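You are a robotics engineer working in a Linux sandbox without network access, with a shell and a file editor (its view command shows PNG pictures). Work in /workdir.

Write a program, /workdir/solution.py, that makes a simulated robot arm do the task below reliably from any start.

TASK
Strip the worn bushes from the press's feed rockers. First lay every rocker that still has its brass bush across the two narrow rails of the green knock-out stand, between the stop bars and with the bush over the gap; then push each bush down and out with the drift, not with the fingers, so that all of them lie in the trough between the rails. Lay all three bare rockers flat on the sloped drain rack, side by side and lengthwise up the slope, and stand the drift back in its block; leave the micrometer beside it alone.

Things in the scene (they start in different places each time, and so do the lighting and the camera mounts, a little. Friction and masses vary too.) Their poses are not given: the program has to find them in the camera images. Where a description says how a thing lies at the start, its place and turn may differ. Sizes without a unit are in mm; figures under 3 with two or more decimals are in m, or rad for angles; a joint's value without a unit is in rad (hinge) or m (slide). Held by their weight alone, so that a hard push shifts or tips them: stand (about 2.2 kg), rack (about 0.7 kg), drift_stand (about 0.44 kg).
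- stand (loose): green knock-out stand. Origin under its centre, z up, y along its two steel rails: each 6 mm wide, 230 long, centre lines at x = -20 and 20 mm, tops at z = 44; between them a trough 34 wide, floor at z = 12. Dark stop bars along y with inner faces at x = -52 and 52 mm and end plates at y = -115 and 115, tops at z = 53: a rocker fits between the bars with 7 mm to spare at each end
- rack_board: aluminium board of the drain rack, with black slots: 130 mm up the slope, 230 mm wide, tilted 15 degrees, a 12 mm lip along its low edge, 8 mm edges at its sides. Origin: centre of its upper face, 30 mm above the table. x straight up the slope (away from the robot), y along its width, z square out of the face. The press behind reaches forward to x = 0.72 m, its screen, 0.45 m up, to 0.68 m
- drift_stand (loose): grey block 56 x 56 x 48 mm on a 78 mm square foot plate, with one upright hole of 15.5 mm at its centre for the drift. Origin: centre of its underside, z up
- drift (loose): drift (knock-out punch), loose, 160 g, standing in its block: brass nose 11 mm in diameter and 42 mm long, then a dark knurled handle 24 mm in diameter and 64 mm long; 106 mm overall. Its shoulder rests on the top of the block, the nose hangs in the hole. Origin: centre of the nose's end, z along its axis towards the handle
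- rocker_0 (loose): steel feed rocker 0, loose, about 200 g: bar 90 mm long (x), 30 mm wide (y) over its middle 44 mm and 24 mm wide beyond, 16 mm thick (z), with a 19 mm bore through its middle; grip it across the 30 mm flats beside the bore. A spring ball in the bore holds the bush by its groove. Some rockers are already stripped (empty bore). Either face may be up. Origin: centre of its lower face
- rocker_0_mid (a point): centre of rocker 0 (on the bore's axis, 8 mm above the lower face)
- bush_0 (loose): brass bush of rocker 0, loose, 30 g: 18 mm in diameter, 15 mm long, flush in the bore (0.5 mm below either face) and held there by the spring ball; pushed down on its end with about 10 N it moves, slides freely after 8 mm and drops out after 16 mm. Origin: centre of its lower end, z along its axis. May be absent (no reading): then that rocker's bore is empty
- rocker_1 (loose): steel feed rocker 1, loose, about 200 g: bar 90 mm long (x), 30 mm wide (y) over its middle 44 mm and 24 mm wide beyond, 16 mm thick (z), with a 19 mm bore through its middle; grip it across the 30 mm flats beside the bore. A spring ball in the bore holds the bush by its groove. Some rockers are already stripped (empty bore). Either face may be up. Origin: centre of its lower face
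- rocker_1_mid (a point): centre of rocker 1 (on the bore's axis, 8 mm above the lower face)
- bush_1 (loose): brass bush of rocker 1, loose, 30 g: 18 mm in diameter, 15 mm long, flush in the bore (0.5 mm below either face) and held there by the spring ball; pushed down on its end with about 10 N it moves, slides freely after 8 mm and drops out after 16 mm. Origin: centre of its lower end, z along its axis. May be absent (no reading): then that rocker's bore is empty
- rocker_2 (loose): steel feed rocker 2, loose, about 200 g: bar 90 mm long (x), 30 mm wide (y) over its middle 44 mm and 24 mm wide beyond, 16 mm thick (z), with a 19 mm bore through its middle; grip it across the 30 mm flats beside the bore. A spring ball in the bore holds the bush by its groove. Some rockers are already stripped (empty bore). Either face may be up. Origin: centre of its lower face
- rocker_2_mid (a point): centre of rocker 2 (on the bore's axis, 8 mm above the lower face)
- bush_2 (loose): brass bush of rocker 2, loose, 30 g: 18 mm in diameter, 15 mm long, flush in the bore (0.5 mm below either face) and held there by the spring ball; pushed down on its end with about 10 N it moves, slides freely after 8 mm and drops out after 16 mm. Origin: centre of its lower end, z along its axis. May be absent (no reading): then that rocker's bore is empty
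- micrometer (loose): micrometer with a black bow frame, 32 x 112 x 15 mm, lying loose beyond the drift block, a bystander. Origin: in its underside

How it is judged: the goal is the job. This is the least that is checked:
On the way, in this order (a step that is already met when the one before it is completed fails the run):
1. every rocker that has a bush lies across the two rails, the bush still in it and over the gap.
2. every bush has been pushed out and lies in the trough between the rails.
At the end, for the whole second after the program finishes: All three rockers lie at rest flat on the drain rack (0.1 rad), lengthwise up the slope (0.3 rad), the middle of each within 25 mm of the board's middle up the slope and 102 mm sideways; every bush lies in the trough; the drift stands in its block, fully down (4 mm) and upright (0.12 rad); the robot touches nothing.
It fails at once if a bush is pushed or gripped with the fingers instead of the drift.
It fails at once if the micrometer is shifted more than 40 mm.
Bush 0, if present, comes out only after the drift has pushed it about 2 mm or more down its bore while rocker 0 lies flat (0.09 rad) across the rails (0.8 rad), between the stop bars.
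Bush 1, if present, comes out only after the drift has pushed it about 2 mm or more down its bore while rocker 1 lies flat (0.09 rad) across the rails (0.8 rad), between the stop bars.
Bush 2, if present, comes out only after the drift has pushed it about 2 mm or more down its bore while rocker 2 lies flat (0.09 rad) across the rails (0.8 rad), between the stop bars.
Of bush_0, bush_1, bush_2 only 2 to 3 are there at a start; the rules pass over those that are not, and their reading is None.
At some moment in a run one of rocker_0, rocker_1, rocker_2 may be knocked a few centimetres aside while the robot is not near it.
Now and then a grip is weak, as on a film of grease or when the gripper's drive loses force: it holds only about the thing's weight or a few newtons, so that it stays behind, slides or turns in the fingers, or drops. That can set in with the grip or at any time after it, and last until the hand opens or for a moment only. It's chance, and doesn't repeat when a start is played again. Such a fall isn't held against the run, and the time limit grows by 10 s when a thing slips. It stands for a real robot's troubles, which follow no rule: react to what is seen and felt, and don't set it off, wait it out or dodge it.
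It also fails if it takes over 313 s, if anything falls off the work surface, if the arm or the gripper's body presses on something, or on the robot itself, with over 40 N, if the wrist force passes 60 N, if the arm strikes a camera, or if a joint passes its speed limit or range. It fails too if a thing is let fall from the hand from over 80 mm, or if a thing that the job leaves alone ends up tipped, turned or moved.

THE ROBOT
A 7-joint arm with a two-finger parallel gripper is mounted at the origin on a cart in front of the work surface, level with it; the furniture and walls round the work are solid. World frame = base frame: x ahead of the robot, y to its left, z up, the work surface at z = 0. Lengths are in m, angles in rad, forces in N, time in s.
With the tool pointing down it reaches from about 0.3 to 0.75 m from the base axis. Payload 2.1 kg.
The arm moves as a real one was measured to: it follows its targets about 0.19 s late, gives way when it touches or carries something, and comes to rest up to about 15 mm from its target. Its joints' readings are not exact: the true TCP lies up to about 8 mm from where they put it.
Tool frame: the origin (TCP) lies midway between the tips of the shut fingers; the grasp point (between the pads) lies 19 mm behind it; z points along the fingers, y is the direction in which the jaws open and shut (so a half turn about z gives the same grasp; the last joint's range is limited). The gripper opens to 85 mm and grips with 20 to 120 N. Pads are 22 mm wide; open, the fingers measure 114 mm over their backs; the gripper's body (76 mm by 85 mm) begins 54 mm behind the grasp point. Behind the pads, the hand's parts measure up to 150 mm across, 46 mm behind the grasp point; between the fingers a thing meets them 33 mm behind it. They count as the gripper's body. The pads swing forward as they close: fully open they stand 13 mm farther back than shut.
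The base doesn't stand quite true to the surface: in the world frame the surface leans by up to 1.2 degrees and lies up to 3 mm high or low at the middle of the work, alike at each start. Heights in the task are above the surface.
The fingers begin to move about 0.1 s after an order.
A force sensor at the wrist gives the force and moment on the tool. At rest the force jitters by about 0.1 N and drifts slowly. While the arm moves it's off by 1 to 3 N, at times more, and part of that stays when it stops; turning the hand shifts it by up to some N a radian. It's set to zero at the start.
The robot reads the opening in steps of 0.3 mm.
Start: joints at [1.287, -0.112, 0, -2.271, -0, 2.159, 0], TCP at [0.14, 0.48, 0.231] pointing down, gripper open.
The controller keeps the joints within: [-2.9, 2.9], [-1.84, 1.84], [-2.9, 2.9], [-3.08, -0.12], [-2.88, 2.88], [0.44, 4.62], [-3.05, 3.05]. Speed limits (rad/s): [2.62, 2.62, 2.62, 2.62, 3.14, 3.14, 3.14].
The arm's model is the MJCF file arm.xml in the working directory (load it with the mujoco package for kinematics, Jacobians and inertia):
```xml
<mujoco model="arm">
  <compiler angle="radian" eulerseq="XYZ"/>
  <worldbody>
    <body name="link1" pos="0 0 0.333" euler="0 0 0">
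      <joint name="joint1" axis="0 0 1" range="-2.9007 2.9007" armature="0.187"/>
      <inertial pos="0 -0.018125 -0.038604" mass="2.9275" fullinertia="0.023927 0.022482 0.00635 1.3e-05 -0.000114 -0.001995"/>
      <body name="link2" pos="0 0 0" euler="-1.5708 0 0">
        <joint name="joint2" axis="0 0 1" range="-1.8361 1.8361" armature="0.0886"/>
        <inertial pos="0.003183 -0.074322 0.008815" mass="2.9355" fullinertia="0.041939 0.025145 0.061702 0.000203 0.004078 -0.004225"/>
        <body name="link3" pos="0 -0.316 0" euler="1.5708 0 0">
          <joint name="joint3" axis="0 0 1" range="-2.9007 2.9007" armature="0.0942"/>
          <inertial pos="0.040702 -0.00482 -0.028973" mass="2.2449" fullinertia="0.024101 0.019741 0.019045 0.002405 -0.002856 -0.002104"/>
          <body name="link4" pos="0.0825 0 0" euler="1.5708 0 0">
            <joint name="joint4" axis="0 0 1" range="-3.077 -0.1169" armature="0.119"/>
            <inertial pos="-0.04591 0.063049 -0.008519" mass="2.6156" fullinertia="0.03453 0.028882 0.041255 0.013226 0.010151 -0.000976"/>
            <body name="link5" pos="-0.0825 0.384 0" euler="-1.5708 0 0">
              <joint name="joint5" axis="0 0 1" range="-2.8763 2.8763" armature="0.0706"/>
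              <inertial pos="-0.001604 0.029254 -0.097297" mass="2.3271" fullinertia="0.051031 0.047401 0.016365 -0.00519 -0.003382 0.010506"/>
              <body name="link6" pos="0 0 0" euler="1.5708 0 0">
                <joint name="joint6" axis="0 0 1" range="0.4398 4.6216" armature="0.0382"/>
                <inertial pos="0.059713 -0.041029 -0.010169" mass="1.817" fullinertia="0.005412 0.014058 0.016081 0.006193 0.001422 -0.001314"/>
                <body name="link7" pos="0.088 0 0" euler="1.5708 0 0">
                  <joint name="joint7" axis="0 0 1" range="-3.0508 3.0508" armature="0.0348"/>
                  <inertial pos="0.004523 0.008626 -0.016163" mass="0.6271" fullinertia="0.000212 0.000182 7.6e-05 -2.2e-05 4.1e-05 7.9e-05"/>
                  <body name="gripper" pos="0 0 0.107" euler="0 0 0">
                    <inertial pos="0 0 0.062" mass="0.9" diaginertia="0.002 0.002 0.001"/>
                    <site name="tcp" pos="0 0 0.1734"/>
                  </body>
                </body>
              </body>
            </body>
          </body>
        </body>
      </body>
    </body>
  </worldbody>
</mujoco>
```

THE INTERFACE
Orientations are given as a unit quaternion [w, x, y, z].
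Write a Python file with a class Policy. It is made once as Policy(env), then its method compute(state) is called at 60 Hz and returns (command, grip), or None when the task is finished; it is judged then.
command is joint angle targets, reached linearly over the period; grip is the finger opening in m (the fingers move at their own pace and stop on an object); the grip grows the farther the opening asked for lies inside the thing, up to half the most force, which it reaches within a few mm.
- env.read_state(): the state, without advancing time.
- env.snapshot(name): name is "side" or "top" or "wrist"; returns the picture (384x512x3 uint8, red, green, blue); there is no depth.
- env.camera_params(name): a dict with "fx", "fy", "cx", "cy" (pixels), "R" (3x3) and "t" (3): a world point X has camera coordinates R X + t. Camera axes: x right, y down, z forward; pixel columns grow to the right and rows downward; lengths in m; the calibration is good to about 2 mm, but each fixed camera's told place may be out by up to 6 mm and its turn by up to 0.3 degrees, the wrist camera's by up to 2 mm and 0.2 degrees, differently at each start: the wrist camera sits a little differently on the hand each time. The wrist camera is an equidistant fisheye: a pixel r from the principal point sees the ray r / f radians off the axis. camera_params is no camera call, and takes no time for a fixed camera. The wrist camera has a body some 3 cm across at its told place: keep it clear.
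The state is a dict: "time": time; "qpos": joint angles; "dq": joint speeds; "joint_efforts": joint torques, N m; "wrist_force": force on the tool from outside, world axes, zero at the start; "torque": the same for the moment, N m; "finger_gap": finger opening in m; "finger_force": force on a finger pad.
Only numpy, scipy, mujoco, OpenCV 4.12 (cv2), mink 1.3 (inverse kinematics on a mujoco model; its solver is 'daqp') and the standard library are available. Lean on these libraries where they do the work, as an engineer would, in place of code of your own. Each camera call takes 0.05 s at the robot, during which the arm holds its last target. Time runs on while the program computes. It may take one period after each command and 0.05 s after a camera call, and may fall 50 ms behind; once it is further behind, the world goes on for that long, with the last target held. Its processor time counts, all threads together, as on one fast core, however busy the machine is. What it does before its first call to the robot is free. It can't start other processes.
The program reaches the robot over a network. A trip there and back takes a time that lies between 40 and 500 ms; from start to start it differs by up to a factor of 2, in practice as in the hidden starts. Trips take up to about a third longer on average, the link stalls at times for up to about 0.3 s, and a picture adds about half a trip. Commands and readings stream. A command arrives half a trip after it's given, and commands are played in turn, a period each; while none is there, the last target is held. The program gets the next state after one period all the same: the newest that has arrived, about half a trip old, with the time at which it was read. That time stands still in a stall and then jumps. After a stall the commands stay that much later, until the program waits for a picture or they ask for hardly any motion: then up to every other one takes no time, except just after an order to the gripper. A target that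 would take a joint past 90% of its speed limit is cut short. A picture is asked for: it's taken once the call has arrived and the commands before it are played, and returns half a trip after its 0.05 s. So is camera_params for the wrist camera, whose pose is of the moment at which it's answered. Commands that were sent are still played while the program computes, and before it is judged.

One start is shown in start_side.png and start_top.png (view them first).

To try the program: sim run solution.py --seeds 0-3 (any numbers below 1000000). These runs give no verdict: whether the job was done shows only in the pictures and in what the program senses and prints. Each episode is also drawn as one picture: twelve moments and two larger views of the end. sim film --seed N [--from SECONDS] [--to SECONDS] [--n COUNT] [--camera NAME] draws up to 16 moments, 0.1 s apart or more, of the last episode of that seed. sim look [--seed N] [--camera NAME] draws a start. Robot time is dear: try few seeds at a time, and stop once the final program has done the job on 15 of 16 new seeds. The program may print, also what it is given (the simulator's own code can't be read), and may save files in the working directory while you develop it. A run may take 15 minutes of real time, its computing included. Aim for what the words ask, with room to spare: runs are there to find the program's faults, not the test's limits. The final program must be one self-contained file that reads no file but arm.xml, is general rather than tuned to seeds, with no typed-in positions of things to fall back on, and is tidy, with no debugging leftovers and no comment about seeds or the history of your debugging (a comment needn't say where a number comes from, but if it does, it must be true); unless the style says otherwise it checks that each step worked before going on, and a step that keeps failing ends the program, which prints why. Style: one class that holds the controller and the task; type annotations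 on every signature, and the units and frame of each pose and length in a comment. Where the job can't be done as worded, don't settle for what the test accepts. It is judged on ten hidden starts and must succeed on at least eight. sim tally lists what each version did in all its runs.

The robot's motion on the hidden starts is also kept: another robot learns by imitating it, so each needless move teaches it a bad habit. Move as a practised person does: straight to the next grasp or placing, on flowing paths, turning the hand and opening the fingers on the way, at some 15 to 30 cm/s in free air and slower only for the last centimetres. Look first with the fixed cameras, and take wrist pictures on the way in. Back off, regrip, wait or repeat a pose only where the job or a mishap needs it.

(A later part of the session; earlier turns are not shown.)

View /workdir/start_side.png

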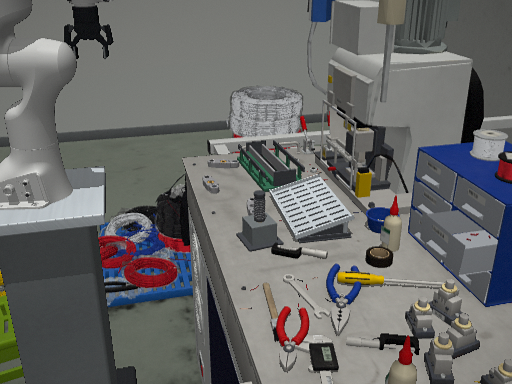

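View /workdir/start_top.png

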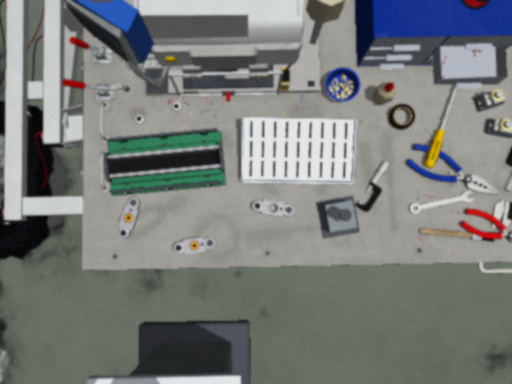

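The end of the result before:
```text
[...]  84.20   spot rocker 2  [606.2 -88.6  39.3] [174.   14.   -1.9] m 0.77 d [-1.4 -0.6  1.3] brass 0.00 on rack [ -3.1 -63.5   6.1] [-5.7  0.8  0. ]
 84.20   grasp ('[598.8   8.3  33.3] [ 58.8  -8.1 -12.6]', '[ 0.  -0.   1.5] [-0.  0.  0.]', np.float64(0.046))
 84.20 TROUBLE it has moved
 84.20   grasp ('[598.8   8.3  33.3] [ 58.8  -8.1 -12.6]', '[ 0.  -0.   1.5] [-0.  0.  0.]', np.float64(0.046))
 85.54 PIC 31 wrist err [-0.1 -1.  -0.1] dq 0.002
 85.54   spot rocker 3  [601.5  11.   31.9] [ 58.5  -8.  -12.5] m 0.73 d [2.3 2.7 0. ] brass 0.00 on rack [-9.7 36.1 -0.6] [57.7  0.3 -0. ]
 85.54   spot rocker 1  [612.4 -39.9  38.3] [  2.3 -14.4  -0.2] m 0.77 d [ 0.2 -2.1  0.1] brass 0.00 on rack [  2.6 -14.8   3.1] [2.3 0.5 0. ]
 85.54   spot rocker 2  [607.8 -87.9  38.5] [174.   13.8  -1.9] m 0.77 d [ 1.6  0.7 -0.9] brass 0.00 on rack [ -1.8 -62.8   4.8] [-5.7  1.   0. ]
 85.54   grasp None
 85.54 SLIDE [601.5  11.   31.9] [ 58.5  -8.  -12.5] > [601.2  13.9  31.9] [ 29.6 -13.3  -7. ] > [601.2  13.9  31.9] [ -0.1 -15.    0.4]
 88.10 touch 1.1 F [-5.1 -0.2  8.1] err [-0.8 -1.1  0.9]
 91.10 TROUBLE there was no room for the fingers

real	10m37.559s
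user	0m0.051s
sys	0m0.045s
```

```bash
cd /workdir; export OMP_NUM_THREADS=1; python dev/pics.py 1068 17,18,24,25,26,27,28,30,31 1.03
```

View /workdir/m.png

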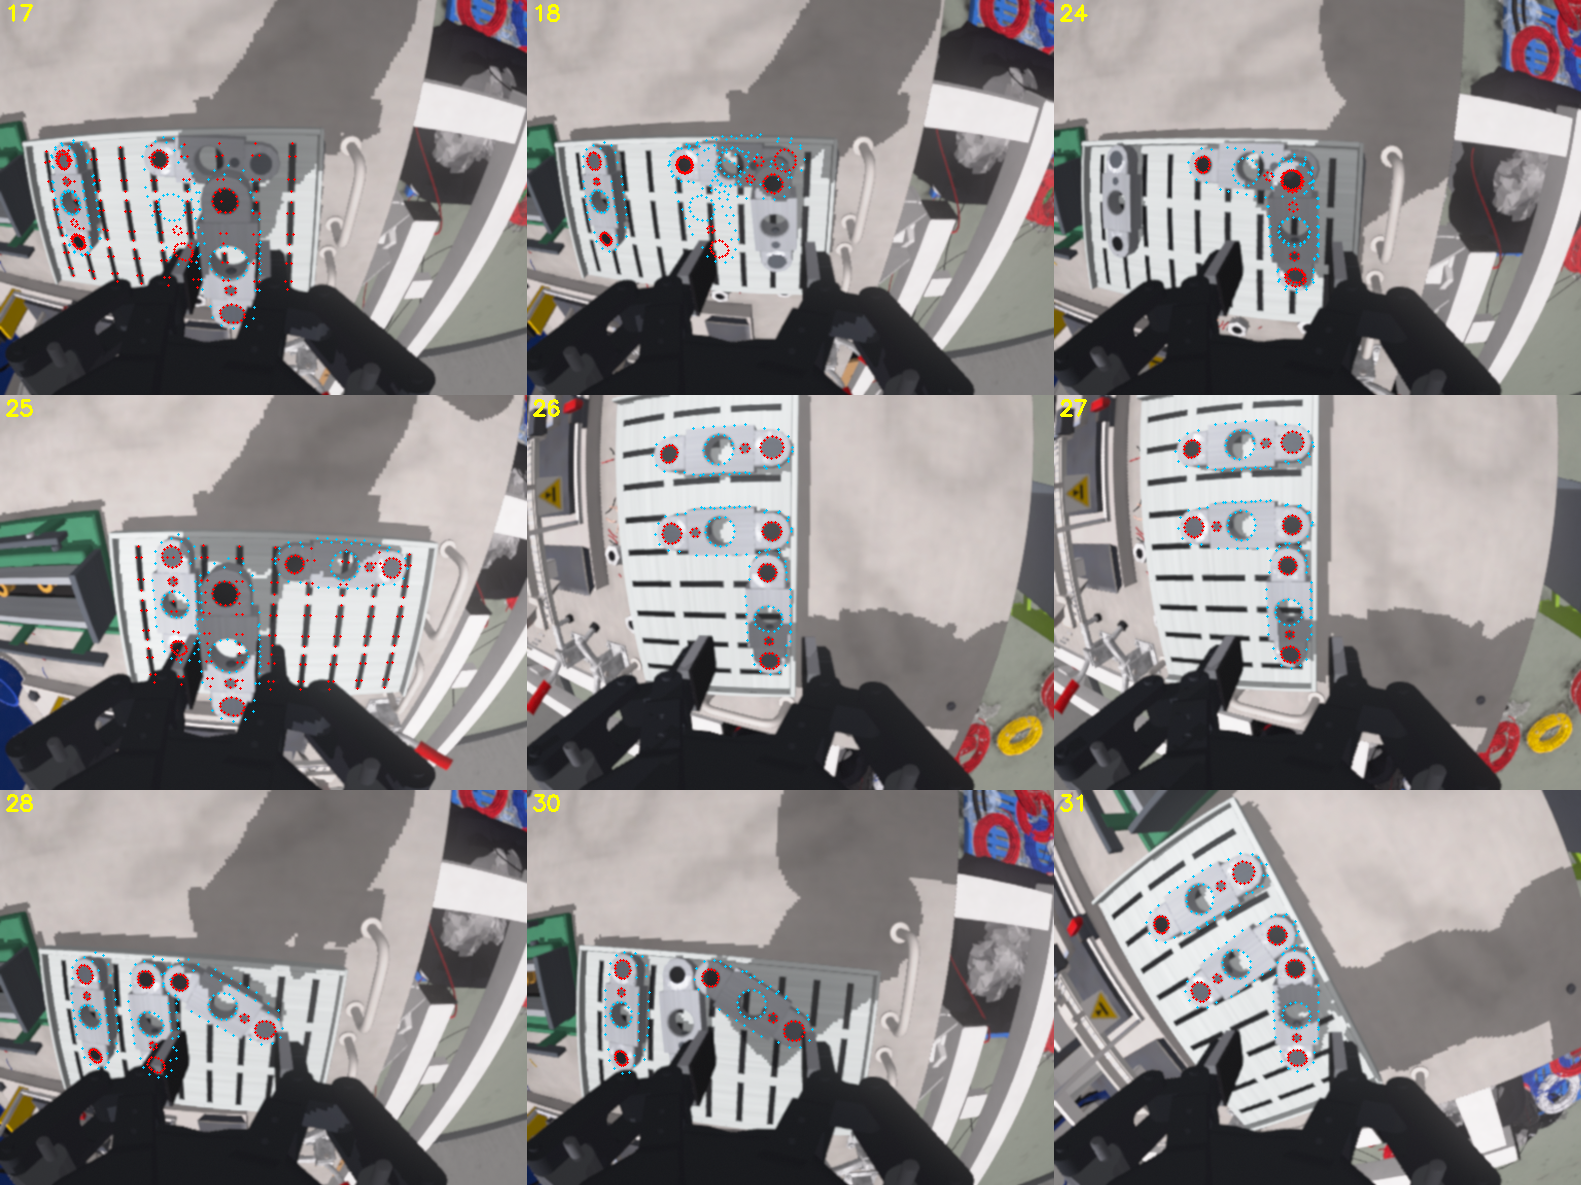

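```bash
cd /workdir; export OMP_NUM_THREADS=1; python dev/tr.py 1068 68 73.5 8 | cut -c1-110; echo; python dev/tr.py 1068 78.8 82.3 8 | cut -c1-110; time sim film --seed 1 --from 68 --to 74 --n 12 --camera side; nproc; uptime
```

```text
68.10 [ 562.6   23.2   38.6] [ 557.8   22.0   53.9] F [-0.1 -0.3 -0.0] gap 55.9 ask 56 ff 0.0 br 0.0 cpu 0.9
68.24 [ 563.7   23.2   34.4] [ 561.4   22.2   40.8] F [-0.6 -0.1 -0.2] gap 55.9 ask 56 ff 0.0 br 0.0 cpu 1.8
68.37 [ 564.6   23.3   31.3] [ 563.1   22.2   36.1] F [-0.8  0.4 -0.1] gap 55.9 ask 56 ff 0.0 br 0.0 cpu 2.2
68.50 [ 565.2   23.3   29.1] [ 564.2   22.3   33.4] F [-8.5 -0.3 14.7] gap 55.9 ask 56 ff 9.1 br -1.0 cpu 1.7
68.63 [ 564.6   22.8   31.2] [ 564.7   22.2   33.6] F [-4.2 -0.1  5.4] gap 55.9 ask 56 ff 2.9 br -5.0 cpu 1.3
68.78 [ 564.1   22.3   33.4] [ 564.6   22.2   33.6] F [-1.1  0.0  3.0] gap 55.9 ask 56 ff 1.4 br -9.0 cpu 1.4
68.91 [ 565.6   22.5   33.9] [ 563.9   22.0   33.3] F [ 0.7  0.4  4.9] gap 55.9 ask 56 ff 2.0 br -9.0 cpu 0.0
69.03 [ 570.9   23.2   35.3] [ 563.8   22.0   33.3] F [ 0.2  0.3  6.1] gap 55.9 ask 56 ff 2.7 br -9.0 cpu 0.0
69.16 [ 577.2   24.0   37.0] [ 564.1   22.1   33.3] F [-5.4 -0.7 10.7] gap 55.9 ask 56 ff 5.6 br -9.0 cpu 0.0
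69.31 [ 583.6   24.9   38.7] [ 565.4   22.3   33.4] F [-6.0 -0.5  9.1] gap 55.9 ask 56 ff 5.0 br -9.0 cpu 1.9
69.44 [ 590.0   25.7   40.4] [ 569.2   22.7   33.4] F [-5.9 -0.3  8.1] gap 55.9 ask 56 ff 4.4 br -9.0 cpu 0.0
69.58 [ 595.8   26.5   42.0] [ 574.9   23.4   33.5] F [-5.5 -0.4  7.2] gap 55.9 ask 56 ff 4.1 br -9.0 cpu 0.0
69.70 [ 598.2   26.8   42.6] [ 580.7   24.1   33.8] F [-4.8 -0.1  6.6] gap 55.9 ask 56 ff 3.7 br -9.0 cpu 1.0
69.84 [ 598.3   26.9   42.7] [ 585.3   24.8   34.0] F [-4.7  0.4  6.5] gap 55.9 ask 56 ff 3.8 br -9.0 cpu 0.0
69.97 [ 598.3   26.9   42.7] [ 587.1   25.0   34.2] F [-3.5  0.8  6.8] gap 55.9 ask 56 ff 3.3 br -9.0 cpu 0.0
70.10 [ 598.3   26.9   42.7] [ 588.8   25.1   34.4] F [-2.6  0.3  5.9] gap 55.9 ask 56 ff 3.1 br -9.0 cpu 0.0
70.24 [ 598.3   26.9   42.7] [ 590.6   25.1   34.7] F [-2.6  0.3  6.0] gap 55.9 ask 56 ff 3.0 br -9.0 cpu 0.0
70.36 [ 598.3   26.9   42.7] [ 590.7   25.1   34.7] F [-3.6  0.0  6.1] gap 55.9 ask 56 ff 3.3 br -9.0 cpu 0.5
70.50 [ 598.3   26.9   42.7] [ 589.7   25.2   34.5] F [-4.6  0.1  8.1] gap 55.9 ask 56 ff 4.4 br -9.0 cpu 1.0
70.63 [ 598.3   26.9   42.7] [ 588.5   25.7   34.2] F [-4.0  0.6  6.0] gap 55.9 ask 56 ff 3.3 br -9.0 cpu 0.6
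70.77 [ 598.3   26.9   42.7] [ 587.8   26.2   33.9] F [-3.6  0.9  5.9] gap 55.9 ask 56 ff 3.2 br -9.0 cpu 0.6
70.90 [ 598.3   26.9   42.7] [ 587.5   26.8   33.6] F [-4.3  1.1  5.5] gap 55.9 ask 56 ff 3.1 br -9.0 cpu 0.4
71.04 [ 598.3   26.9   42.7] [ 587.5   27.4   33.4] F [-3.8  1.4  5.9] gap 55.9 ask 56 ff 3.0 br -9.0 cpu 0.0
71.17 [ 598.3   26.9   42.7] [ 587.6   27.6   33.4] F [-4.0  0.6  5.6] gap 55.9 ask 56 ff 3.0 br -9.0 cpu 0.0
71.31 [ 598.3   26.9   42.7] [ 587.7   27.7   33.5] F [-4.2  1.1  5.7] gap 55.9 ask 56 ff 3.0 br -9.0 cpu 0.0
71.43 [ 598.3   26.9   42.7] [ 587.7   27.8   33.6] F [-3.8  1.4  5.9] gap 55.9 ask 56 ff 3.1 br -9.0 cpu 1.3
71.58 [ 598.3   26.9   42.7] [ 587.8   28.0   33.7] F [-3.8  1.7  6.8] gap 55.9 ask 56 ff 3.6 br -9.0 cpu 1.6
71.71 [ 598.3   26.9   42.7] [ 588.1   28.2   33.9] F [-4.0  1.4  7.1] gap 55.9 ask 56 ff 3.6 br -9.0 cpu 1.5
71.84 [ 598.3   26.9   42.7] [ 588.5   28.4   34.0] F [-3.9  2.2  6.7] gap 55.9 ask 56 ff 3.3 br -9.0 cpu 0.0
71.97 [ 598.3   26.9   42.7] [ 588.5   28.7   34.1] F [-3.5  2.3  6.1] gap 55.9 ask 56 ff 3.2 br -9.0 cpu 0.0
72.07 [ 598.3   26.9   42.7] [ 588.6   28.9   34.1] F [-3.5  2.1  6.2] gap 55.9 ask 56 ff 3.2 br -9.0 cpu 0.0
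72.24 [ 598.3   26.9   42.7] [ 588.9   29.2   34.2] F [-3.6  2.3  6.1] gap 55.9 ask 56 ff 3.2 br -9.0 cpu 0.5
72.36 [ 598.3   26.9   42.7] [ 589.1   29.3   34.2] F [-3.6  2.3  5.6] gap 55.9 ask 56 ff 3.1 br -9.0 cpu 1.2
72.51 [ 598.3   26.9   42.7] [ 589.5   29.3   34.3] F [-3.7  2.8  6.0] gap 55.9 ask 56 ff 3.0 br -9.0 cpu 1.5
72.62 [ 598.3   26.9   42.7] [ 589.8   29.5   34.3] F [-2.9  2.7  5.8] gap 55.9 ask 56 ff 3.0 br -9.0 cpu 0.0
72.78 [ 598.3   26.9   42.7] [ 590.0   30.2   34.3] F [-3.0  3.2  6.1] gap 55.9 ask 56 ff 3.0 br -9.0 cpu 1.2
72.91 [ 598.3   26.9   42.7] [ 590.3   30.6   34.2] F [-2.6  3.2  5.7] gap 55.9 ask 56 ff 2.9 br -9.0 cpu 0.6
73.03 [ 598.3   26.9   42.7] [ 590.7   30.8   34.2] F [-2.3  3.3  5.7] gap 55.9 ask 56 ff 2.9 br -9.0 cpu 0.6
73.16 [ 598.3   26.9   42.7] [ 591.1   31.1   34.1] F [-2.8  3.4  5.2] gap 55.9 ask 56 ff 2.8 br -9.0 cpu 0.4
73.29 [ 598.3   26.9   42.7] [ 591.4   31.3   34.1] F [-2.0  3.2  5.2] gap 55.9 ask 56 ff 2.7 br -5.5 cpu 0.0
73.43 [ 598.3   26.9   42.8] [ 591.5   31.2   34.1] F [-1.9  3.2  4.7] gap 55.9 ask 46 ff 2.4 br -1.5 cpu 0.0

78.90 [ 599.2   15.6   37.0] [ 596.2   15.0   43.6] F [-1.5  0.0 -0.2] gap 55.9 ask 56 ff 0.0 br 0.0 cpu 0.8
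79.04 [ 600.0   15.6   33.8] [ 598.1   15.1   38.2] F [-0.9  0.5 -0.4] gap 55.9 ask 56 ff 0.0 br 0.0 cpu 1.8
79.17 [ 600.5   15.6   32.0] [ 599.2   15.1   36.8] F [-2.2  0.4  2.5] gap 55.9 ask 56 ff 1.3 br -1.5 cpu 1.7
79.31 [ 599.5   15.3   34.6] [ 599.3   15.0   36.7] F [-4.3  0.4  5.8] gap 55.9 ask 56 ff 3.2 br -5.5 cpu 2.7
79.44 [ 598.8   15.2   36.5] [ 598.9   15.0   36.7] F [-1.1  0.8  3.4] gap 55.9 ask 56 ff 1.5 br -9.0 cpu 0.0
79.57 [ 599.1   16.9   36.7] [ 598.3   15.0   36.4] F [ 1.8  0.9  4.8] gap 55.9 ask 56 ff 1.9 br -9.0 cpu 1.8
79.61 [ 599.7   19.8   36.8] [ 598.2   15.0   36.3] F [ 2.0  0.8  5.6] gap 55.9 ask 56 ff 2.3 br -9.0 cpu 2.6
79.83 [ 599.9   20.4   36.9] [ 598.4   15.3   36.3] F [ 0.0 -1.4  6.5] gap 55.9 ask 56 ff 2.9 br -9.0 cpu 0.0
79.97 [ 599.9   20.4   36.9] [ 599.0   14.9   36.3] F [-0.8 -1.1  9.0] gap 55.9 ask 56 ff 4.3 br -9.0 cpu 0.0
80.11 [ 599.9   20.4   36.9] [ 600.3   14.3   36.5] F [ 0.4 -1.9  8.6] gap 55.9 ask 56 ff 3.9 br -9.0 cpu 2.1
80.24 [ 599.9   20.4   36.9] [ 601.5   13.6   36.7] F [ 0.7 -1.5  7.9] gap 55.9 ask 56 ff 3.8 br -9.0 cpu 0.0
80.38 [ 599.9   20.4   36.9] [ 602.7   12.9   36.8] F [ 1.5 -1.4  8.4] gap 55.9 ask 56 ff 3.6 br -9.0 cpu 0.0
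80.51 [ 599.9   20.4   36.9] [ 603.6   12.4   37.0] F [ 1.6 -1.8  7.9] gap 55.9 ask 56 ff 3.7 br -9.0 cpu 0.0
80.64 [ 599.9   20.4   36.9] [ 603.8   12.8   36.9] F [-0.1 -1.5  9.0] gap 55.9 ask 56 ff 4.0 br -9.0 cpu 0.0
80.78 [ 599.9   20.4   36.9] [ 603.1   13.7   36.6] F [-1.8 -1.0 11.4] gap 55.9 ask 56 ff 5.5 br -9.0 cpu 0.7
80.89 [ 599.9   20.4   36.9] [ 602.6   14.6   36.4] F [-2.8 -0.5 12.6] gap 55.9 ask 56 ff 6.4 br -9.0 cpu 0.0
81.03 [ 599.9   20.4   36.9] [ 602.0   15.7   36.2] F [-5.0 -0.4 13.7] gap 55.9 ask 56 ff 7.1 br -9.0 cpu 0.0
81.17 [ 599.9   20.4   36.9] [ 601.2   17.3   35.8] F [-5.3 -0.0 13.7] gap 55.9 ask 56 ff 7.2 br -9.0 cpu 0.0
81.31 [ 599.9   20.4   36.9] [ 599.9   18.8   35.6] F [-3.7  1.2 11.4] gap 55.9 ask 56 ff 5.8 br -9.0 cpu 1.6
81.44 [ 599.9   20.4   36.9] [ 598.9   20.3   35.4] F [-2.3  2.5  8.8] gap 55.9 ask 56 ff 4.6 br -9.0 cpu 2.2
81.57 [ 599.9   20.4   36.9] [ 597.9   21.6   35.2] F [-1.8  3.7  8.7] gap 55.9 ask 56 ff 4.1 br -9.0 cpu 1.7
81.71 [ 599.9   20.4   36.9] [ 597.1   23.2   34.9] F [-2.5  3.6  8.6] gap 55.9 ask 56 ff 4.2 br -9.0 cpu 2.3
81.84 [ 599.9   20.4   36.9] [ 596.5   23.9   34.6] F [-2.1  3.7  8.6] gap 55.9 ask 56 ff 4.3 br -9.0 cpu 0.0
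81.97 [ 599.9   20.4   36.9] [ 596.0   24.0   34.5] F [-2.4  3.7  8.1] gap 55.9 ask 56 ff 4.3 br -9.0 cpu 1.2
82.11 [ 599.9   20.4   36.9] [ 595.9   24.2   34.3] F [-2.6  3.9  8.2] gap 55.9 ask 56 ff 4.3 br -8.0 cpu 0.0
82.23 [ 599.9   20.4   36.9] [ 595.8   24.4   34.2] F [-2.6  4.3  8.4] gap 55.9 ask 56 ff 4.2 br -4.0 cpu 0.5
picture: /workdir/pics/part_0_1.png
1
 07:28:58 up  1:18,  0 users,  load average: 0.78, 0.94, 0.93

real	0m17.735s
user	0m0.055s
sys	0m0.035s
```

```bash
cd /workdir; export OMP_NUM_THREADS=1; cp data/run1068.pkl old/v2_1068.pkl; cp data/run1068.txt old/v2_1068.txt; python - <<'E'
s=open('solution.py').read()

# fit: the share of the edges that is taken to be in sight at the least
s=s.replace('''            spans: Sequence[int] = (5, 3, 2, 2)) -> tuple[Array, float]:
        """Refine a pose on the pictures' edges; also returns the share of them that match.

        `spread` is the expected error of the pose along and about its own axes.
''','''            spans: Sequence[int] = (5, 3, 2, 2), hidden: float = 0.5) -> tuple[Array, float]:
        """Refine a pose on the pictures' edges; also returns the share of them that match.

        `spread` is the expected error of the pose along and about its own axes.
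        `hidden` is the share of the edges that may be out of sight without counting as unmatched.
''')
s=s.replace("max(in_sight.sum(), 0.5 * full.sum())","max(in_sight.sum(), (1 - hidden) * full.sum())")
s=s.replace('''        starts = [rough] if thing is self.drift else self.flips(rough)[:2]
        return max((self.fit(views, thing.shape, start, spread) for start in starts), key=lambda hit: hit[1])
''','''        starts = [rough] if thing is self.drift else self.flips(rough)[:2]
        hidden = 0.5 if thing is self.held else 0.15
        return max((self.fit(views, thing.shape, start, spread, hidden=hidden) for start in starts),
                   key=lambda hit: hit[1])
''')
a=s.index("    def spot(self"); b=s.index("    def spot_near(")
s=s[:a]+'''    def spot(self, view: View, thing: Thing) -> None:
        """Update the pose of a loose thing that is in sight in a wrist picture, or mark it as lost."""
        in_sight, full = self.measure(view, thing.shape, thing.pose, 2)[:, 8:].sum(axis=0)
        flat = thing is not self.drift and abs(thing.pose[2, 2]) > 0.9
        plane, depth_spread = thing.pose if flat else self.pose(thing.pose[:3, 3]), 0.01
        attitude, fixture = np.linalg.inv(plane) @ thing.pose, self.support(thing.pose)
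        if flat and fixture is not None:
            x, y, z, yaw = self.coordinates(self.lying(thing.pose, self.seat(fixture, 0)))[:4]
            if abs(z) < 0.005:
                plane, depth_spread = self.seat(fixture, 0) @ self.pose((x, y, 0), yaw), 0.001

        others = [other.pose[:3, 3] for other in self.rockers
                  if other is not thing and other is not self.held and not other.lost]
        stages = [(0.024, self.yaws(-0.14, 0.14, 0.07), 1)]
        if flat:  # it may have been knocked aside
            stages.append((0.08, self.yaws(-1.54, 1.54, 0.07), 6))
        best = 0.42 if flat else 0.3
        thing.lost, thing.seen = thing.lost or in_sight > 0.7 * full, thing.seen and not thing.lost
        for reach, turns, count in stages:
            for rough, _ in self.search(view, thing.shape, plane, reach, [turn @ attitude for turn in turns], count):
                pose, match = self.fit_thing([view], thing, rough, (0.01, 0.01, depth_spread, 0.01, 0.02, 0.05))
                if match > best and all(np.linalg.norm(pose[:3, 3] - other) > 0.015 for other in others):
                    best, thing.pose, thing.seen, thing.lost = match, pose, True, False
            if best > 0.58:
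                break
        if flat and best > 0.5 and self.brass_in_bore(view, thing.pose) > 0.7:
            thing.bush = True

'''+s[b:]
s=s.replace("        thing.lost, thing.seen = thing.lost or in_sight > 0.7 * full, thing.seen and not thing.lost\n","        thing.lost = thing.lost or in_sight > 0.7 * full\n")
open('solution.py','w').write(s)
m=open('dev/mk.py').read()
m=m.replace("def fit(s,views,shape,pose,*a):\n        r=super().fit(views,shape,pose,*a);","def fit(s,views,shape,pose,*a,**k):\n        r=super().fit(views,shape,pose,*a,**k);")
m=m.replace("r=super().fit_thing(*a); s.lastm=r[1]; return r","r=super().fit_thing(*a); s.lastm=r[1]; s.ms.append(round(r[1],2)); return r")
m=m.replace("s.L=[];","s.ms=[];s.t0=time.time();s.L=[];").replace("s.lastm=-1; super().spot","s.ms=[]; super().spot").replace("{show(k.pose)} m {s.lastm:.2f} d {(k.pose-g)","{show(k.pose)} m {s.ms} d {(k.pose-g)").replace("print('log',tag)","print('log',tag,'wall',round(time.time()-s.t0))")
open('dev/mk.py','w').write(m)
E
python dev/mk.py
cat > dev/replay2.py <<'E'
import sys,pickle; sys.path.insert(0,'dev')
from run import *
D=pickle.load(open(sys.argv[1],'rb')); P=Logged(None); P.lens=D['lens']; P.mount=D['mount']; P.path.append(np.zeros(6))
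T={k.name:k for k in (P.stand,P.rack,P.block,P.drift,*P.rockers)}
ids=eval(sys.argv[2]) if len(sys.argv)>2 else range(len(D['P']))
for i in ids:
    p=D['P'][i]
    if p['cam']!='wrist': continue
    for n,(pose,seen,lost,bush) in p['world'].items(): k=T[n]; k.pose,k.seen,k.lost,k.bush=pose,seen,lost,bush
    P.state=p['st']; P.held=T.get(p['held']); P.in_hand=p['in_hand']; P.grasp=Grasp(in_hand=p['gin']); v=P.develop(p['im'],'wrist'); P.E[-1]=f'PIC {i} {p["held"]}'
    if P.held: P.check_grip(v)
    f=P.support(v.hand)
    if f: P.locate(v,f)
    P.spot_near(v,f.pose[:3,3] if f else v.hand[:3,3],.12)
print('\n'.join(P.E))
E
python dev/replay2.py old/v2_1068.pkl | cut -c1-230
```

```text
PIC 1 None
  2.92   spot rocker 3  [486.3  66.2  13.2] [-5.5  0.  -0. ] m [0.71] d [  8.8 -11.3   5.2] brass 1.00
PIC 2 rocker 3
  6.04   in_hand True [-2.4 -2.   3.7] [-0.1  1.4 -0.1] m 0.64 was [-1.5  0.3  3. ] [ 0.1  0.1 -0. ]
  6.04   locate stand [ 591.4 -279.1    5.1] [ 0.9 -0.  -0.1] m 0.75 d [  6.3 -15.2   5.1]
PIC 3 None
  8.12   spot rocker 1  [ 479.  -268.1   13.3] [ 3. -0. -0.] m [0.69] d [  7.7 -14.2   5.3] brass 1.00
PIC 4 rocker 1
 10.68   in_hand True [-2.1 -2.   4.4] [-0.1  1.8 -0.1] m 0.62 was [-0.9  0.3  3.2] [-0.   0.1  0. ]
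 10.68   locate stand [ 592.5 -280.2    4. ] [ 0.8  0.1 -0.1] m 0.67 d [ 1.1 -1.1 -1. ]
 10.68   spot rocker 3  [ 593.3 -215.5   56. ] [ 1.   0.2 -0.1] m [0.48, 0.48, 0.38, 0.3, 0.37, 0.37, 0.33] d [ 2.9 -1.4 -1. ] brass 1.00 on stand [ 1.6 64.6 52.1] [0.2 0.1 0. ]
PIC 5 None
 13.25   spot rocker 2  [436.2 -80.2  13.3] [115.4  -0.    0. ] m [0.75] d [  6.9 -10.9   5.3] brass 1.00
PIC 6 rocker 2
 16.53   in_hand True [-2.5 -2.1  3.7] [179.7  -0.7   0.1] m 0.71 was [-1.1 -0.9  3.2] [-180.    -0.1    0. ]
 16.53   locate stand [ 593.6 -280.3    2.7] [ 0.8  0.2 -0.2] m 0.55 d [ 1.1 -0.1 -1.3]
 16.53   spot rocker 1  [ 586.9 -237.3   54.7] [-39.9   0.1  -0.2] m [0.47, 0.79, 0.5, 0.37, 0.44, 0.47, 0.51] d [-5.7 42.7 -1.4] brass 0.00 on stand [-6.2 42.8 52.1] [-40.7   0.1   0. ]
 16.53   spot rocker 3  [ 594.5 -215.5   54.5] [ 1.1  0.3 -0.2] m [0.79] d [ 1.5  0.1 -2.2] brass 1.00 on stand [ 1.7 64.5 52. ] [0.2 0.1 0. ]
PIC 7 None
PIC 8 drift
 21.71   in_hand True [-0.6 -2.3 14.7] [ 0.  -0.6 -0.1] m 0.59 was [-0.6  0.  14.1] [0.  0.1 0. ]
 21.71   locate stand [ 594.1 -281.6    2.8] [ 0.7  0.2 -0.3] m 0.56 d [ 0.5 -1.4  0.1]
 21.71   spot rocker 1  [ 596.5 -281.9   55. ] [ 1.  -0.1 -0.3] m [0.78] d [ 1.2 -1.  -1.6] brass 1.00 on stand [ 2.2 -0.6 52.2] [ 0.3 -0.2  0. ]
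 21.71   spot rocker 2  [ 597.  -346.5   55.2] [-179.3   -0.2    0.3] m [0.71] d [ 2.2 -1.4  0.3] brass 1.00 on stand [  1.8 -65.1  52.1] [0. 0. 0.]
 21.71   spot rocker 3  [ 595.2 -216.9   54.4] [ 0.9  0.2 -0.3] m [0.79] d [ 0.7 -1.3 -0.2] brass 1.00 on stand [ 1.7 64.4 51.9] [0.2 0.  0. ]
PIC 9 drift
 23.67   in_hand True [-0.5 -2.4 14.6] [ 0.  -0.6 -0.1] m 0.64 was [-0.6 -2.3 14.7] [ 0.  -0.6 -0.1]
 23.67   locate stand [ 593.2 -281.1    3.2] [ 0.7  0.2 -0.3] m 0.54 d [-0.9  0.6  0.4]
 23.67   spot rocker 1  [ 595.4 -281.4   55.3] [ 1.1  0.2 -0.3] m [0.76] d [-0.6  0.9 -1. ] brass 1.00 on stand [ 2.  -0.7 52.1] [0.4 0.  0. ]
 23.67   spot rocker 2  [ 596.1 -346.1   55.7] [-179.2   -0.2    0.4] m [0.75] d [-0.6  0.4 -0.3] brass 0.21 on stand [  1.9 -65.4  52.1] [ 0.1 -0.  -0. ]
 23.67   spot rocker 3  [ 594.4 -216.3   54.9] [ 0.9  0.2 -0.3] m [0.78] d [-0.9  0.4  0.8] brass 1.00 on stand [ 1.7 64.5 52.1] [ 0.3 -0.   0. ]
PIC 10 drift
 25.66   in_hand True [-0.5 -2.4 14.6] [ 0.  -0.6 -0.1] m 0.63 was [-0.5 -2.4 14.6] [ 0.  -0.6 -0.1]
 25.66   locate stand [ 592.1 -281.2    4.1] [ 0.6  0.2 -0.4] m 0.60 d [-1.2 -0.1  0.9]
 25.66   spot rocker 1  [ 594.2 -281.8   56.1] [ 1.   0.2 -0.4] m [0.82] d [-1.  -0.4  0.2] brass 0.12 on stand [ 2.  -0.9 52. ] [ 0.4 -0.  -0. ]
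 25.66   spot rocker 2  [ 594.8 -346.4   56.7] [-179.2   -0.     0.4] m [0.8] d [-1.  -0.6  0.1] brass 0.00 on stand [  1.8 -65.6  52.2] [ 0.1 -0.2 -0. ]
 25.66   spot rocker 3  [ 593.1 -216.5   55.7] [ 0.8  0.3 -0.4] m [0.72] d [-1.2 -0.1  0.4] brass 1.00 on stand [ 1.5 64.3 52. ] [0.2 0.1 0. ]
PIC 11 drift
 28.59   in_hand True [-0.6 -2.3 14.7] [ 0.  -0.5 -0.1] m 0.66 was [-0.5 -2.4 14.6] [ 0.  -0.6 -0.1]
PIC 12 None
 31.82   locate stand [ 594.3 -281.     3.5] [ 0.8  0.1 -0.4] m 0.53 d [ 2.2  0.2 -0.6]
 31.82   spot rocker 1  [ 563.2 -249.6   55.2] [-88.5  -0.6  -0.1] m [0.46, 0.8, 0.74, 0.5, 0.38, 0.46, 0.32] d [-30.9  32.1  -1.2] brass 0.00 on stand [-30.8  31.4  51.9] [-89.3  -0.2   0. ]
 31.82   spot rocker 2  [ 597.1 -345.6   56.2] [-179.2   -0.1    0.5] m [0.74] d [ 2.8  0.  -1.8] brass 0.25 on stand [  1.8 -65.   52.2] [ 0.1 -0.1 -0. ]
 31.82   spot rocker 3  [ 595.2 -216.2   55. ] [ 0.9  0.2 -0.4] m [0.8] d [ 2.2  0.2 -1. ] brass 0.00 on stand [ 1.6 64.3 52. ] [0.2 0.  0. ]
PIC 13 rocker 2
 34.63   in_hand True [-1.6 -2.   4.7] [179.6  -1.4   0.1] m 0.72 was [-0.3 -0.3  3.9] [180.   -0.1  -0. ]
 34.63   locate rack [607.9 -25.9  34.3] [  1.5 -14.9   0.3] m 0.85 d [ 11.3 -13.2   4.1]
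PIC 14 None
 36.88   locate stand [ 591.6 -279.3    4.4] [ 0.8  0.2 -0.4] m 0.65 d [-0.5  1.9  0.4]
 36.88   spot rocker 1  [ 560.5 -247.7   56.2] [90.4  0.4  0.2] m [0.51, 0.71, 0.52, 0.46, 0.51, 0.46, 0.39] d [-35.3  33.7  -0.5] brass 0.00 on stand [-30.7  31.7  51.9] [89.6  0.  -0. ]
 36.88   spot rocker 3  [ 592.4 -214.8   56.2] [ 1.   0.1 -0.4] m [0.71] d [-0.6  1.7  0.2] brass 0.00 on stand [ 1.6 64.2 52.2] [ 0.2 -0.1 -0. ]
PIC 15 rocker 3
 39.62   in_hand True [-1.5 -1.9  5.2] [-0.2  1.7  0. ] m 0.67 was [-0.5  0.2  4.3] [-0.   0.1  0.1]
 39.62   locate rack [607.3 -23.3  34.6] [  1.8 -15.    0.1] m 0.78 d [-0.6  2.6  0.4]
 39.62   spot rocker 2  [588.  -91.2  37. ] [-178.4   14.8   -0.1] m [0.75] d [-9.9 -0.1 -2.1] brass 0.00 on rack [-20.2 -67.3   8. ] [-0.2  0.2 -0. ]
PIC 16 None
 42.51   locate stand [ 592.9 -279.6    3.9] [ 0.8  0.2 -0.4] m 0.70 d [ 0.8  1.5 -0.2]
 42.51   spot rocker 1  [ 594.9 -280.    56.1] [ 1.3  0.  -0.4] m [0.71] d [ 1.6 -0.7 -1.3] brass 0.00 on stand [ 1.9 -0.8 52.2] [ 0.5 -0.2 -0. ]
PIC 17 rocker 1
 45.47   in_hand True [-1.7 -1.9  5.2] [-0.2  1.9 -0.1] m 0.68 was [-0.5 -0.1  4.2] [0.  0.1 0. ]
 45.47   locate rack [605.9 -23.8  34.3] [  1.6 -15.    0.2] m 0.67 d [-1.4 -0.5 -0.3]
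 45.47   spot rocker 2  [586.3 -91.5  36.5] [-178.7   14.7   -0.3] m [0.8] d [-1.7 -0.2 -0.3] brass 0.00 on rack [-20.2 -67.1   7.9] [-0.4  0.3 -0. ]
 45.47   spot rocker 3  [555.2  19.4  29.4] [ 88.8  -1.1 -15. ] m [0.4, 0.8, 0.76, 0.43, 0.47, 0.41, 0.39] d [-40.4  43.  -10.4] brass 0.00 on rack [-49.   44.6   7.9] [87.  -0.2 -0. ]
PIC 18 None
 47.11   locate rack [607.8 -23.7  34.5] [ -0.1 -15.    0.5] m 0.64 d [1.9 0.  0.2]
 47.11   spot rocker 1 LOST [586.2  50.3  58. ] [  1.7 -14.5   0.1] m [0.37, 0.37, 0.42, 0.39, 0.39, 0.37, 0.38] d [0. 0. 0.] brass 0.00 on rack [-15.   74.2  27.7] [1.7 0.5 0.1]
 47.11   spot rocker 2  [586.4 -90.8  36.4] [179.7  14.9  -0.5] m [0.8] d [-0.   0.9  0.1] brass 0.00 on rack [-20.  -67.    7.9] [-0.2  0.1 -0. ]
 47.11   spot rocker 3  [553.1 -44.2  28.1] [-97.4   2.5  14.8] m [0.42, 0.41, 0.31, 0.41, 0.48, 0.34, 0.49] d [-31.5 -37.7 -11.6] brass 0.00 on rack [-54.4 -20.5   8.1] [82.4 -0.1 -0. ]
PIC 20 None
 53.50   locate rack [609.5 -25.9  34.2] [ -0.3 -15.    0.5] m 0.71 d [ 3.6 -2.1 -0.1]
 53.50   spot rocker 1  [594.6  50.8  46. ] [  0.9 -14.5   0.3] m [0.6] d [  8.4   0.5 -12. ] brass 0.00 on rack [-11.7  76.8  14.7] [1.2 0.5 0.1]
 53.50   spot rocker 2  [588.  -93.   36.2] [179.7  15.   -0.5] m [0.81] d [ 1.6 -1.3 -0.2] brass 0.00 on rack [-20.  -67.1   8. ] [-0. -0.  0.]
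 53.50   spot rocker 3  [562.2  17.9  22.5] [ 86.3  -1.4 -14.8] m [0.67] d [-4.8  0.1 -1.9] brass 0.00 on rack [-48.9  43.6   0.6] [86.3 -0.   0.1]
PIC 21 None
 54.42   locate rack [611.5 -25.5  33.7] [ -0.1 -14.9   0.5] m 0.66 d [ 5.6 -1.7 -0.6]
 54.42   spot rocker 1  [596.4  51.7  45.4] [ -2.9 -14.4   1.2] m [0.65] d [ 10.2   1.4 -12.6] brass 0.00 on rack [-11.7  77.3  14.7] [-2.7  0.5  0. ]
 54.42   spot rocker 2  [590.  -92.7  35.8] [179.8  14.9  -0.5] m [0.81] d [ 3.6 -1.  -0.6] brass 0.00 on rack [-20.  -67.2   8.1] [-0.1  0.  -0. ]
 54.42   spot rocker 3  [562.5  18.7  38.1] [ 86.9  -1.6 -14.8] m [0.54, 0.66, 0.54, 0.41, 0.44, 0.46, 0.39] d [-4.4  1.  13.8] brass 0.00 on rack [-46.2  44.3  16.6] [86.7 -0.3  0.1]
PIC 22 None
 56.12   spot rocker 1  [593.2  51.5  46.8] [  5.1 -14.5  -0.8] m [0.69] d [  7.    1.2 -11.2] brass 0.00 on rack [-7.  75.7 14.6] [ 3.4  0.5 -0.1]
 56.12   spot rocker 3  [561.7   8.7   6.4] [ 86.3  -2.  -14.8] m [0.61] d [ -5.2  -9.1 -17.9] brass 0.00 on rack [-49.   33.7 -15.9] [84.4 -0.4  0.1]
PIC 23 None
 56.98   locate rack [610.  -24.1  34.5] [ -0.1 -15.    0.4] m 0.72 d [ 4.1 -0.3  0.2]
 56.98   spot rocker 1  [594.8  52.6  46.5] [  0.7 -14.4   0.3] m [0.62] d [  8.6   2.3 -11.5] brass 0.00 on rack [-11.7  76.8  15. ] [0.8 0.5 0.1]
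 56.98   spot rocker 2  [588.6 -91.2  36.6] [179.9  15.   -0.4] m [0.82] d [2.2 0.4 0.2] brass 0.00 on rack [-20.  -67.1   8. ] [-0. -0.  0.]
 56.98   spot rocker 3  [562.2  20.2  25. ] [ 86.5  -1.3 -14.8] m [0.65] d [-4.7  2.4  0.6] brass 0.00 on rack [-48.7  44.2   2.8] [86.4  0.   0.1]
PIC 24 None
 58.28   locate rack [609.1 -24.3  35.1] [ -0.1 -15.    0.5] m 0.62 d [ 3.2 -0.5  0.8]
 58.28   spot rocker 1  [592.3  51.8  49.4] [ 1.8 -1.5 -3.1] m [0.71] d [ 0.1  0.1 -0.2] brass 0.00 on rack [-12.7  76.2  17.6] [ 1.8 13.5 -3.1]
 58.28   spot rocker 2  [587.6 -91.4  37. ] [179.7  15.   -0.5] m [0.82] d [1.2 0.2 0.7] brass 0.00 on rack [-20.2 -67.1   8. ] [-0.2 -0.1 -0. ]
 58.28   spot rocker 3  [565.9  14.6  19.5] [ 82.8  -2.7 -14.7] m [0.57, 0.51, 0.57, 0.44, 0.36, 0.45, 0.47] d [-1.1 -3.2 -4.8] brass 0.00 on rack [-45.8  38.8  -4.1] [82.4 -0.3  0.1]
PIC 25 rocker 1
 60.70   in_hand True [-2.3 -2.   4.2] [-0.2  1.9 -0.1] m 0.65 was [-0.7  0.5  3.4] [ 0.   0.1 -0. ]
 60.70   locate rack [610.7 -25.1  34.7] [ -0.1 -15.    0.4] m 0.65 d [ 4.8 -1.3  0.4]
 60.70   spot rocker 2  [589.2 -92.2  36.9] [180.   15.   -0.4] m [0.56, 0.45, 0.56, 0.46, 0.42, 0.33, 0.43] d [ 2.8 -0.6  0.5] brass 0.00 on rack [-20.1 -67.1   8.1] [ 0.1 -0.  -0. ]
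 60.70   spot rocker 3  [560.9  20.   28.8] [ 90.5  -0.8 -15. ] m [0.66] d [-5.   5.4  9.3] brass 0.00 on rack [-49.7  45.    6.8] [-89.6   0.5   0. ]
PIC 26 None
 63.85   locate rack [610.5 -21.4  35.3] [ -0.2 -15.    0.3] m 0.65 d [-0.2  3.7  0.6]
 63.85   spot rocker 1  [589.  -36.6  37.9] [ -0.1 -14.9   0.3] m [0.73] d [-10.    1.5  -1.9] brass 0.00 on rack [-20.1 -15.2   8.1] [0.1 0.  0. ]
 63.85   spot rocker 2  [588.9 -88.8  37.5] [179.6  14.9  -0.4] m [0.73] d [ 0.2  3.1 -0. ] brass 0.00 on rack [-20.1 -67.4   8. ] [-0.2  0.1 -0. ]
 63.85   spot rocker 3  [560.3  23.   30.3] [ 89.7  -0.1 -15. ] m [0.72] d [-0.6  3.   1.5] brass 0.00 on rack [-49.9  44.3   7.9] [89.9  0.2 -0. ]
PIC 27 None
 65.97   locate rack [614.5 -22.1  34.7] [ -1.  -15.    0.5] m 0.65 d [3.8 3.  0. ]
 65.97   spot rocker 1  [592.8 -37.   37.2] [ -1.  -15.    0.5] m [0.75] d [ 3.9 -0.4 -0.8] brass 0.00 on rack [-20.1 -15.2   8.1] [-0. -0. -0.]
 65.97   spot rocker 2  [592.  -89.2  36.8] [178.8  14.9  -0.5] m [0.73] d [ 3.3 -0.5 -1.1] brass 0.00 on rack [-20.1 -67.3   8.1] [-0.2  0.  -0. ]
 65.97   spot rocker 3  [564.8  22.9  29.9] [ 89.1  -0.3 -15. ] m [0.71] d [ 4.2 -0.6  0.6] brass 0.00 on rack [-50.   44.2   8. ] [-89.9  -0.2   0. ]
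PIC 28 None
 75.25   locate rack [610.7 -25.1  34.7] [ -0.1 -15.    0.4] m 0.29 d [0. 0. 0.]
 75.25   spot rocker 1  [ 551.9 -108.9   26.8] [ 51.4  -9.7 -11.4] m [0.45, 0.47, 0.46, 0.5, 0.48, 0.45, 0.4] d [-40.6 -71.9 -10.8] brass 0.00 on rack [-58.7 -83.9   8.1] [50.5  0.1 -0. ]
 75.25   spot rocker 2  [604.  -86.7  40.8] [174.4  14.8  -1.8] m [0.54, 0.5, 0.4, 0.4, 0.48, 0.54, 0.46] d [12.4  2.3  3.3] brass 0.00 on rack [ -4.8 -61.5   8. ] [-5.3  0.1 -0. ]
 75.25   spot rocker 3  [594.3  15.9  38.8] [ 59.7  -8.2 -12.6] m [0.36, 0.48, 0.46, 0.4, 0.42, 0.39, 0.4] d [ -5.2 -11.    0.5] brass 0.00 on rack [-14.8  41.    7.9] [58.8 -0.1  0. ]
PIC 29 None
 76.59   locate rack [633.2 -48.3  35.2] [ -4.7 -14.9   1.5] m 0.42 d [ 22.5 -23.2   0.5]
 76.59   spot rocker 1  [612.4 -37.8  37.9] [ -2.  -14.8   0.8] m [0.78] d [ 3.   0.1 -1.6] brass 0.00 on rack [-20.2   8.9   8. ] [ 2.7  0.2 -0. ]
 76.59   spot rocker 2  [608.4 -88.4  36.8] [174.5  14.9  -1.7] m [0.74] d [ 4.5 -1.6 -3.6] brass 0.00 on rack [-20.2 -41.8   8.2] [-0.8  0.  -0. ]
 76.59   spot rocker 3  [599.1  14.7  34.1] [ 59.2  -6.9 -12.7] m [0.71] d [0.6 1.2 2.4] brass 0.00 on rack [-38.1  60.2   7.4] [63.1  1.2 -0. ]
PIC 30 None
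 84.20   locate rack [610.7 -25.1  34.7] [ -0.1 -15.    0.4] m 0.30 d [0. 0. 0.]
 84.20   spot rocker 1  [576.9 -50.4  34.4] [-95.4   0.6  14.9] m [0.46, 0.49, 0.66, 0.42, 0.51, 0.46, 0.43] d [-35.3 -12.6  -3.8] brass 0.00 on rack [-32.7 -25.3   8.6] [84.7  1.2 -0. ]
 84.20   spot rocker 2  [605.8 -87.5  41.2] [174.3  14.8  -1.8] m [0.55, 0.66, 0.42, 0.46, 0.51, 0.55, 0.42] d [-1.8  0.5  3.1] brass 0.00 on rack [ -3.  -62.4   7.9] [-5.4  0.  -0. ]
 84.20   spot rocker 3  [599.2   8.3  31.9] [ 58.8  -8.1 -12.6] m [0.36, 0.71, 0.37, 0.45, 0.42, 0.41, 0.45] d [ -2.  -12.1  -0.1] brass 0.00 on rack [-11.9  33.4  -0. ] [58.   0.1 -0. ]
PIC 31 None
 85.54   locate rack [634.1 -48.2  35.2] [ -5.2 -14.9   1.6] m 0.44 d [ 23.4 -23.1   0.5]
 85.54   spot rocker 1  [612.7 -39.9  37.8] [  2.3 -14.9  -0.4] m [0.76] d [ 0.5 -2.1 -0.3] brass 0.00 on rack [-20.6   6.5   8. ] [7.2 0.1 0. ]
 85.54   spot rocker 2  [609.  -88.4  36.8] [174.2  15.   -1.7] m [0.75] d [ 2.8  0.3 -2.5] brass 0.00 on rack [-20.2 -42.1   8.2] [-0.5 -0.1 -0. ]
 85.54   spot rocker 3  [600.1  10.2  34.1] [ 58.2  -7.1 -12.6] m [0.71] d [0.9 1.9 2.2] brass 0.00 on rack [-38.1  55.2   7.4] [62.6  1.1 -0. ]
```

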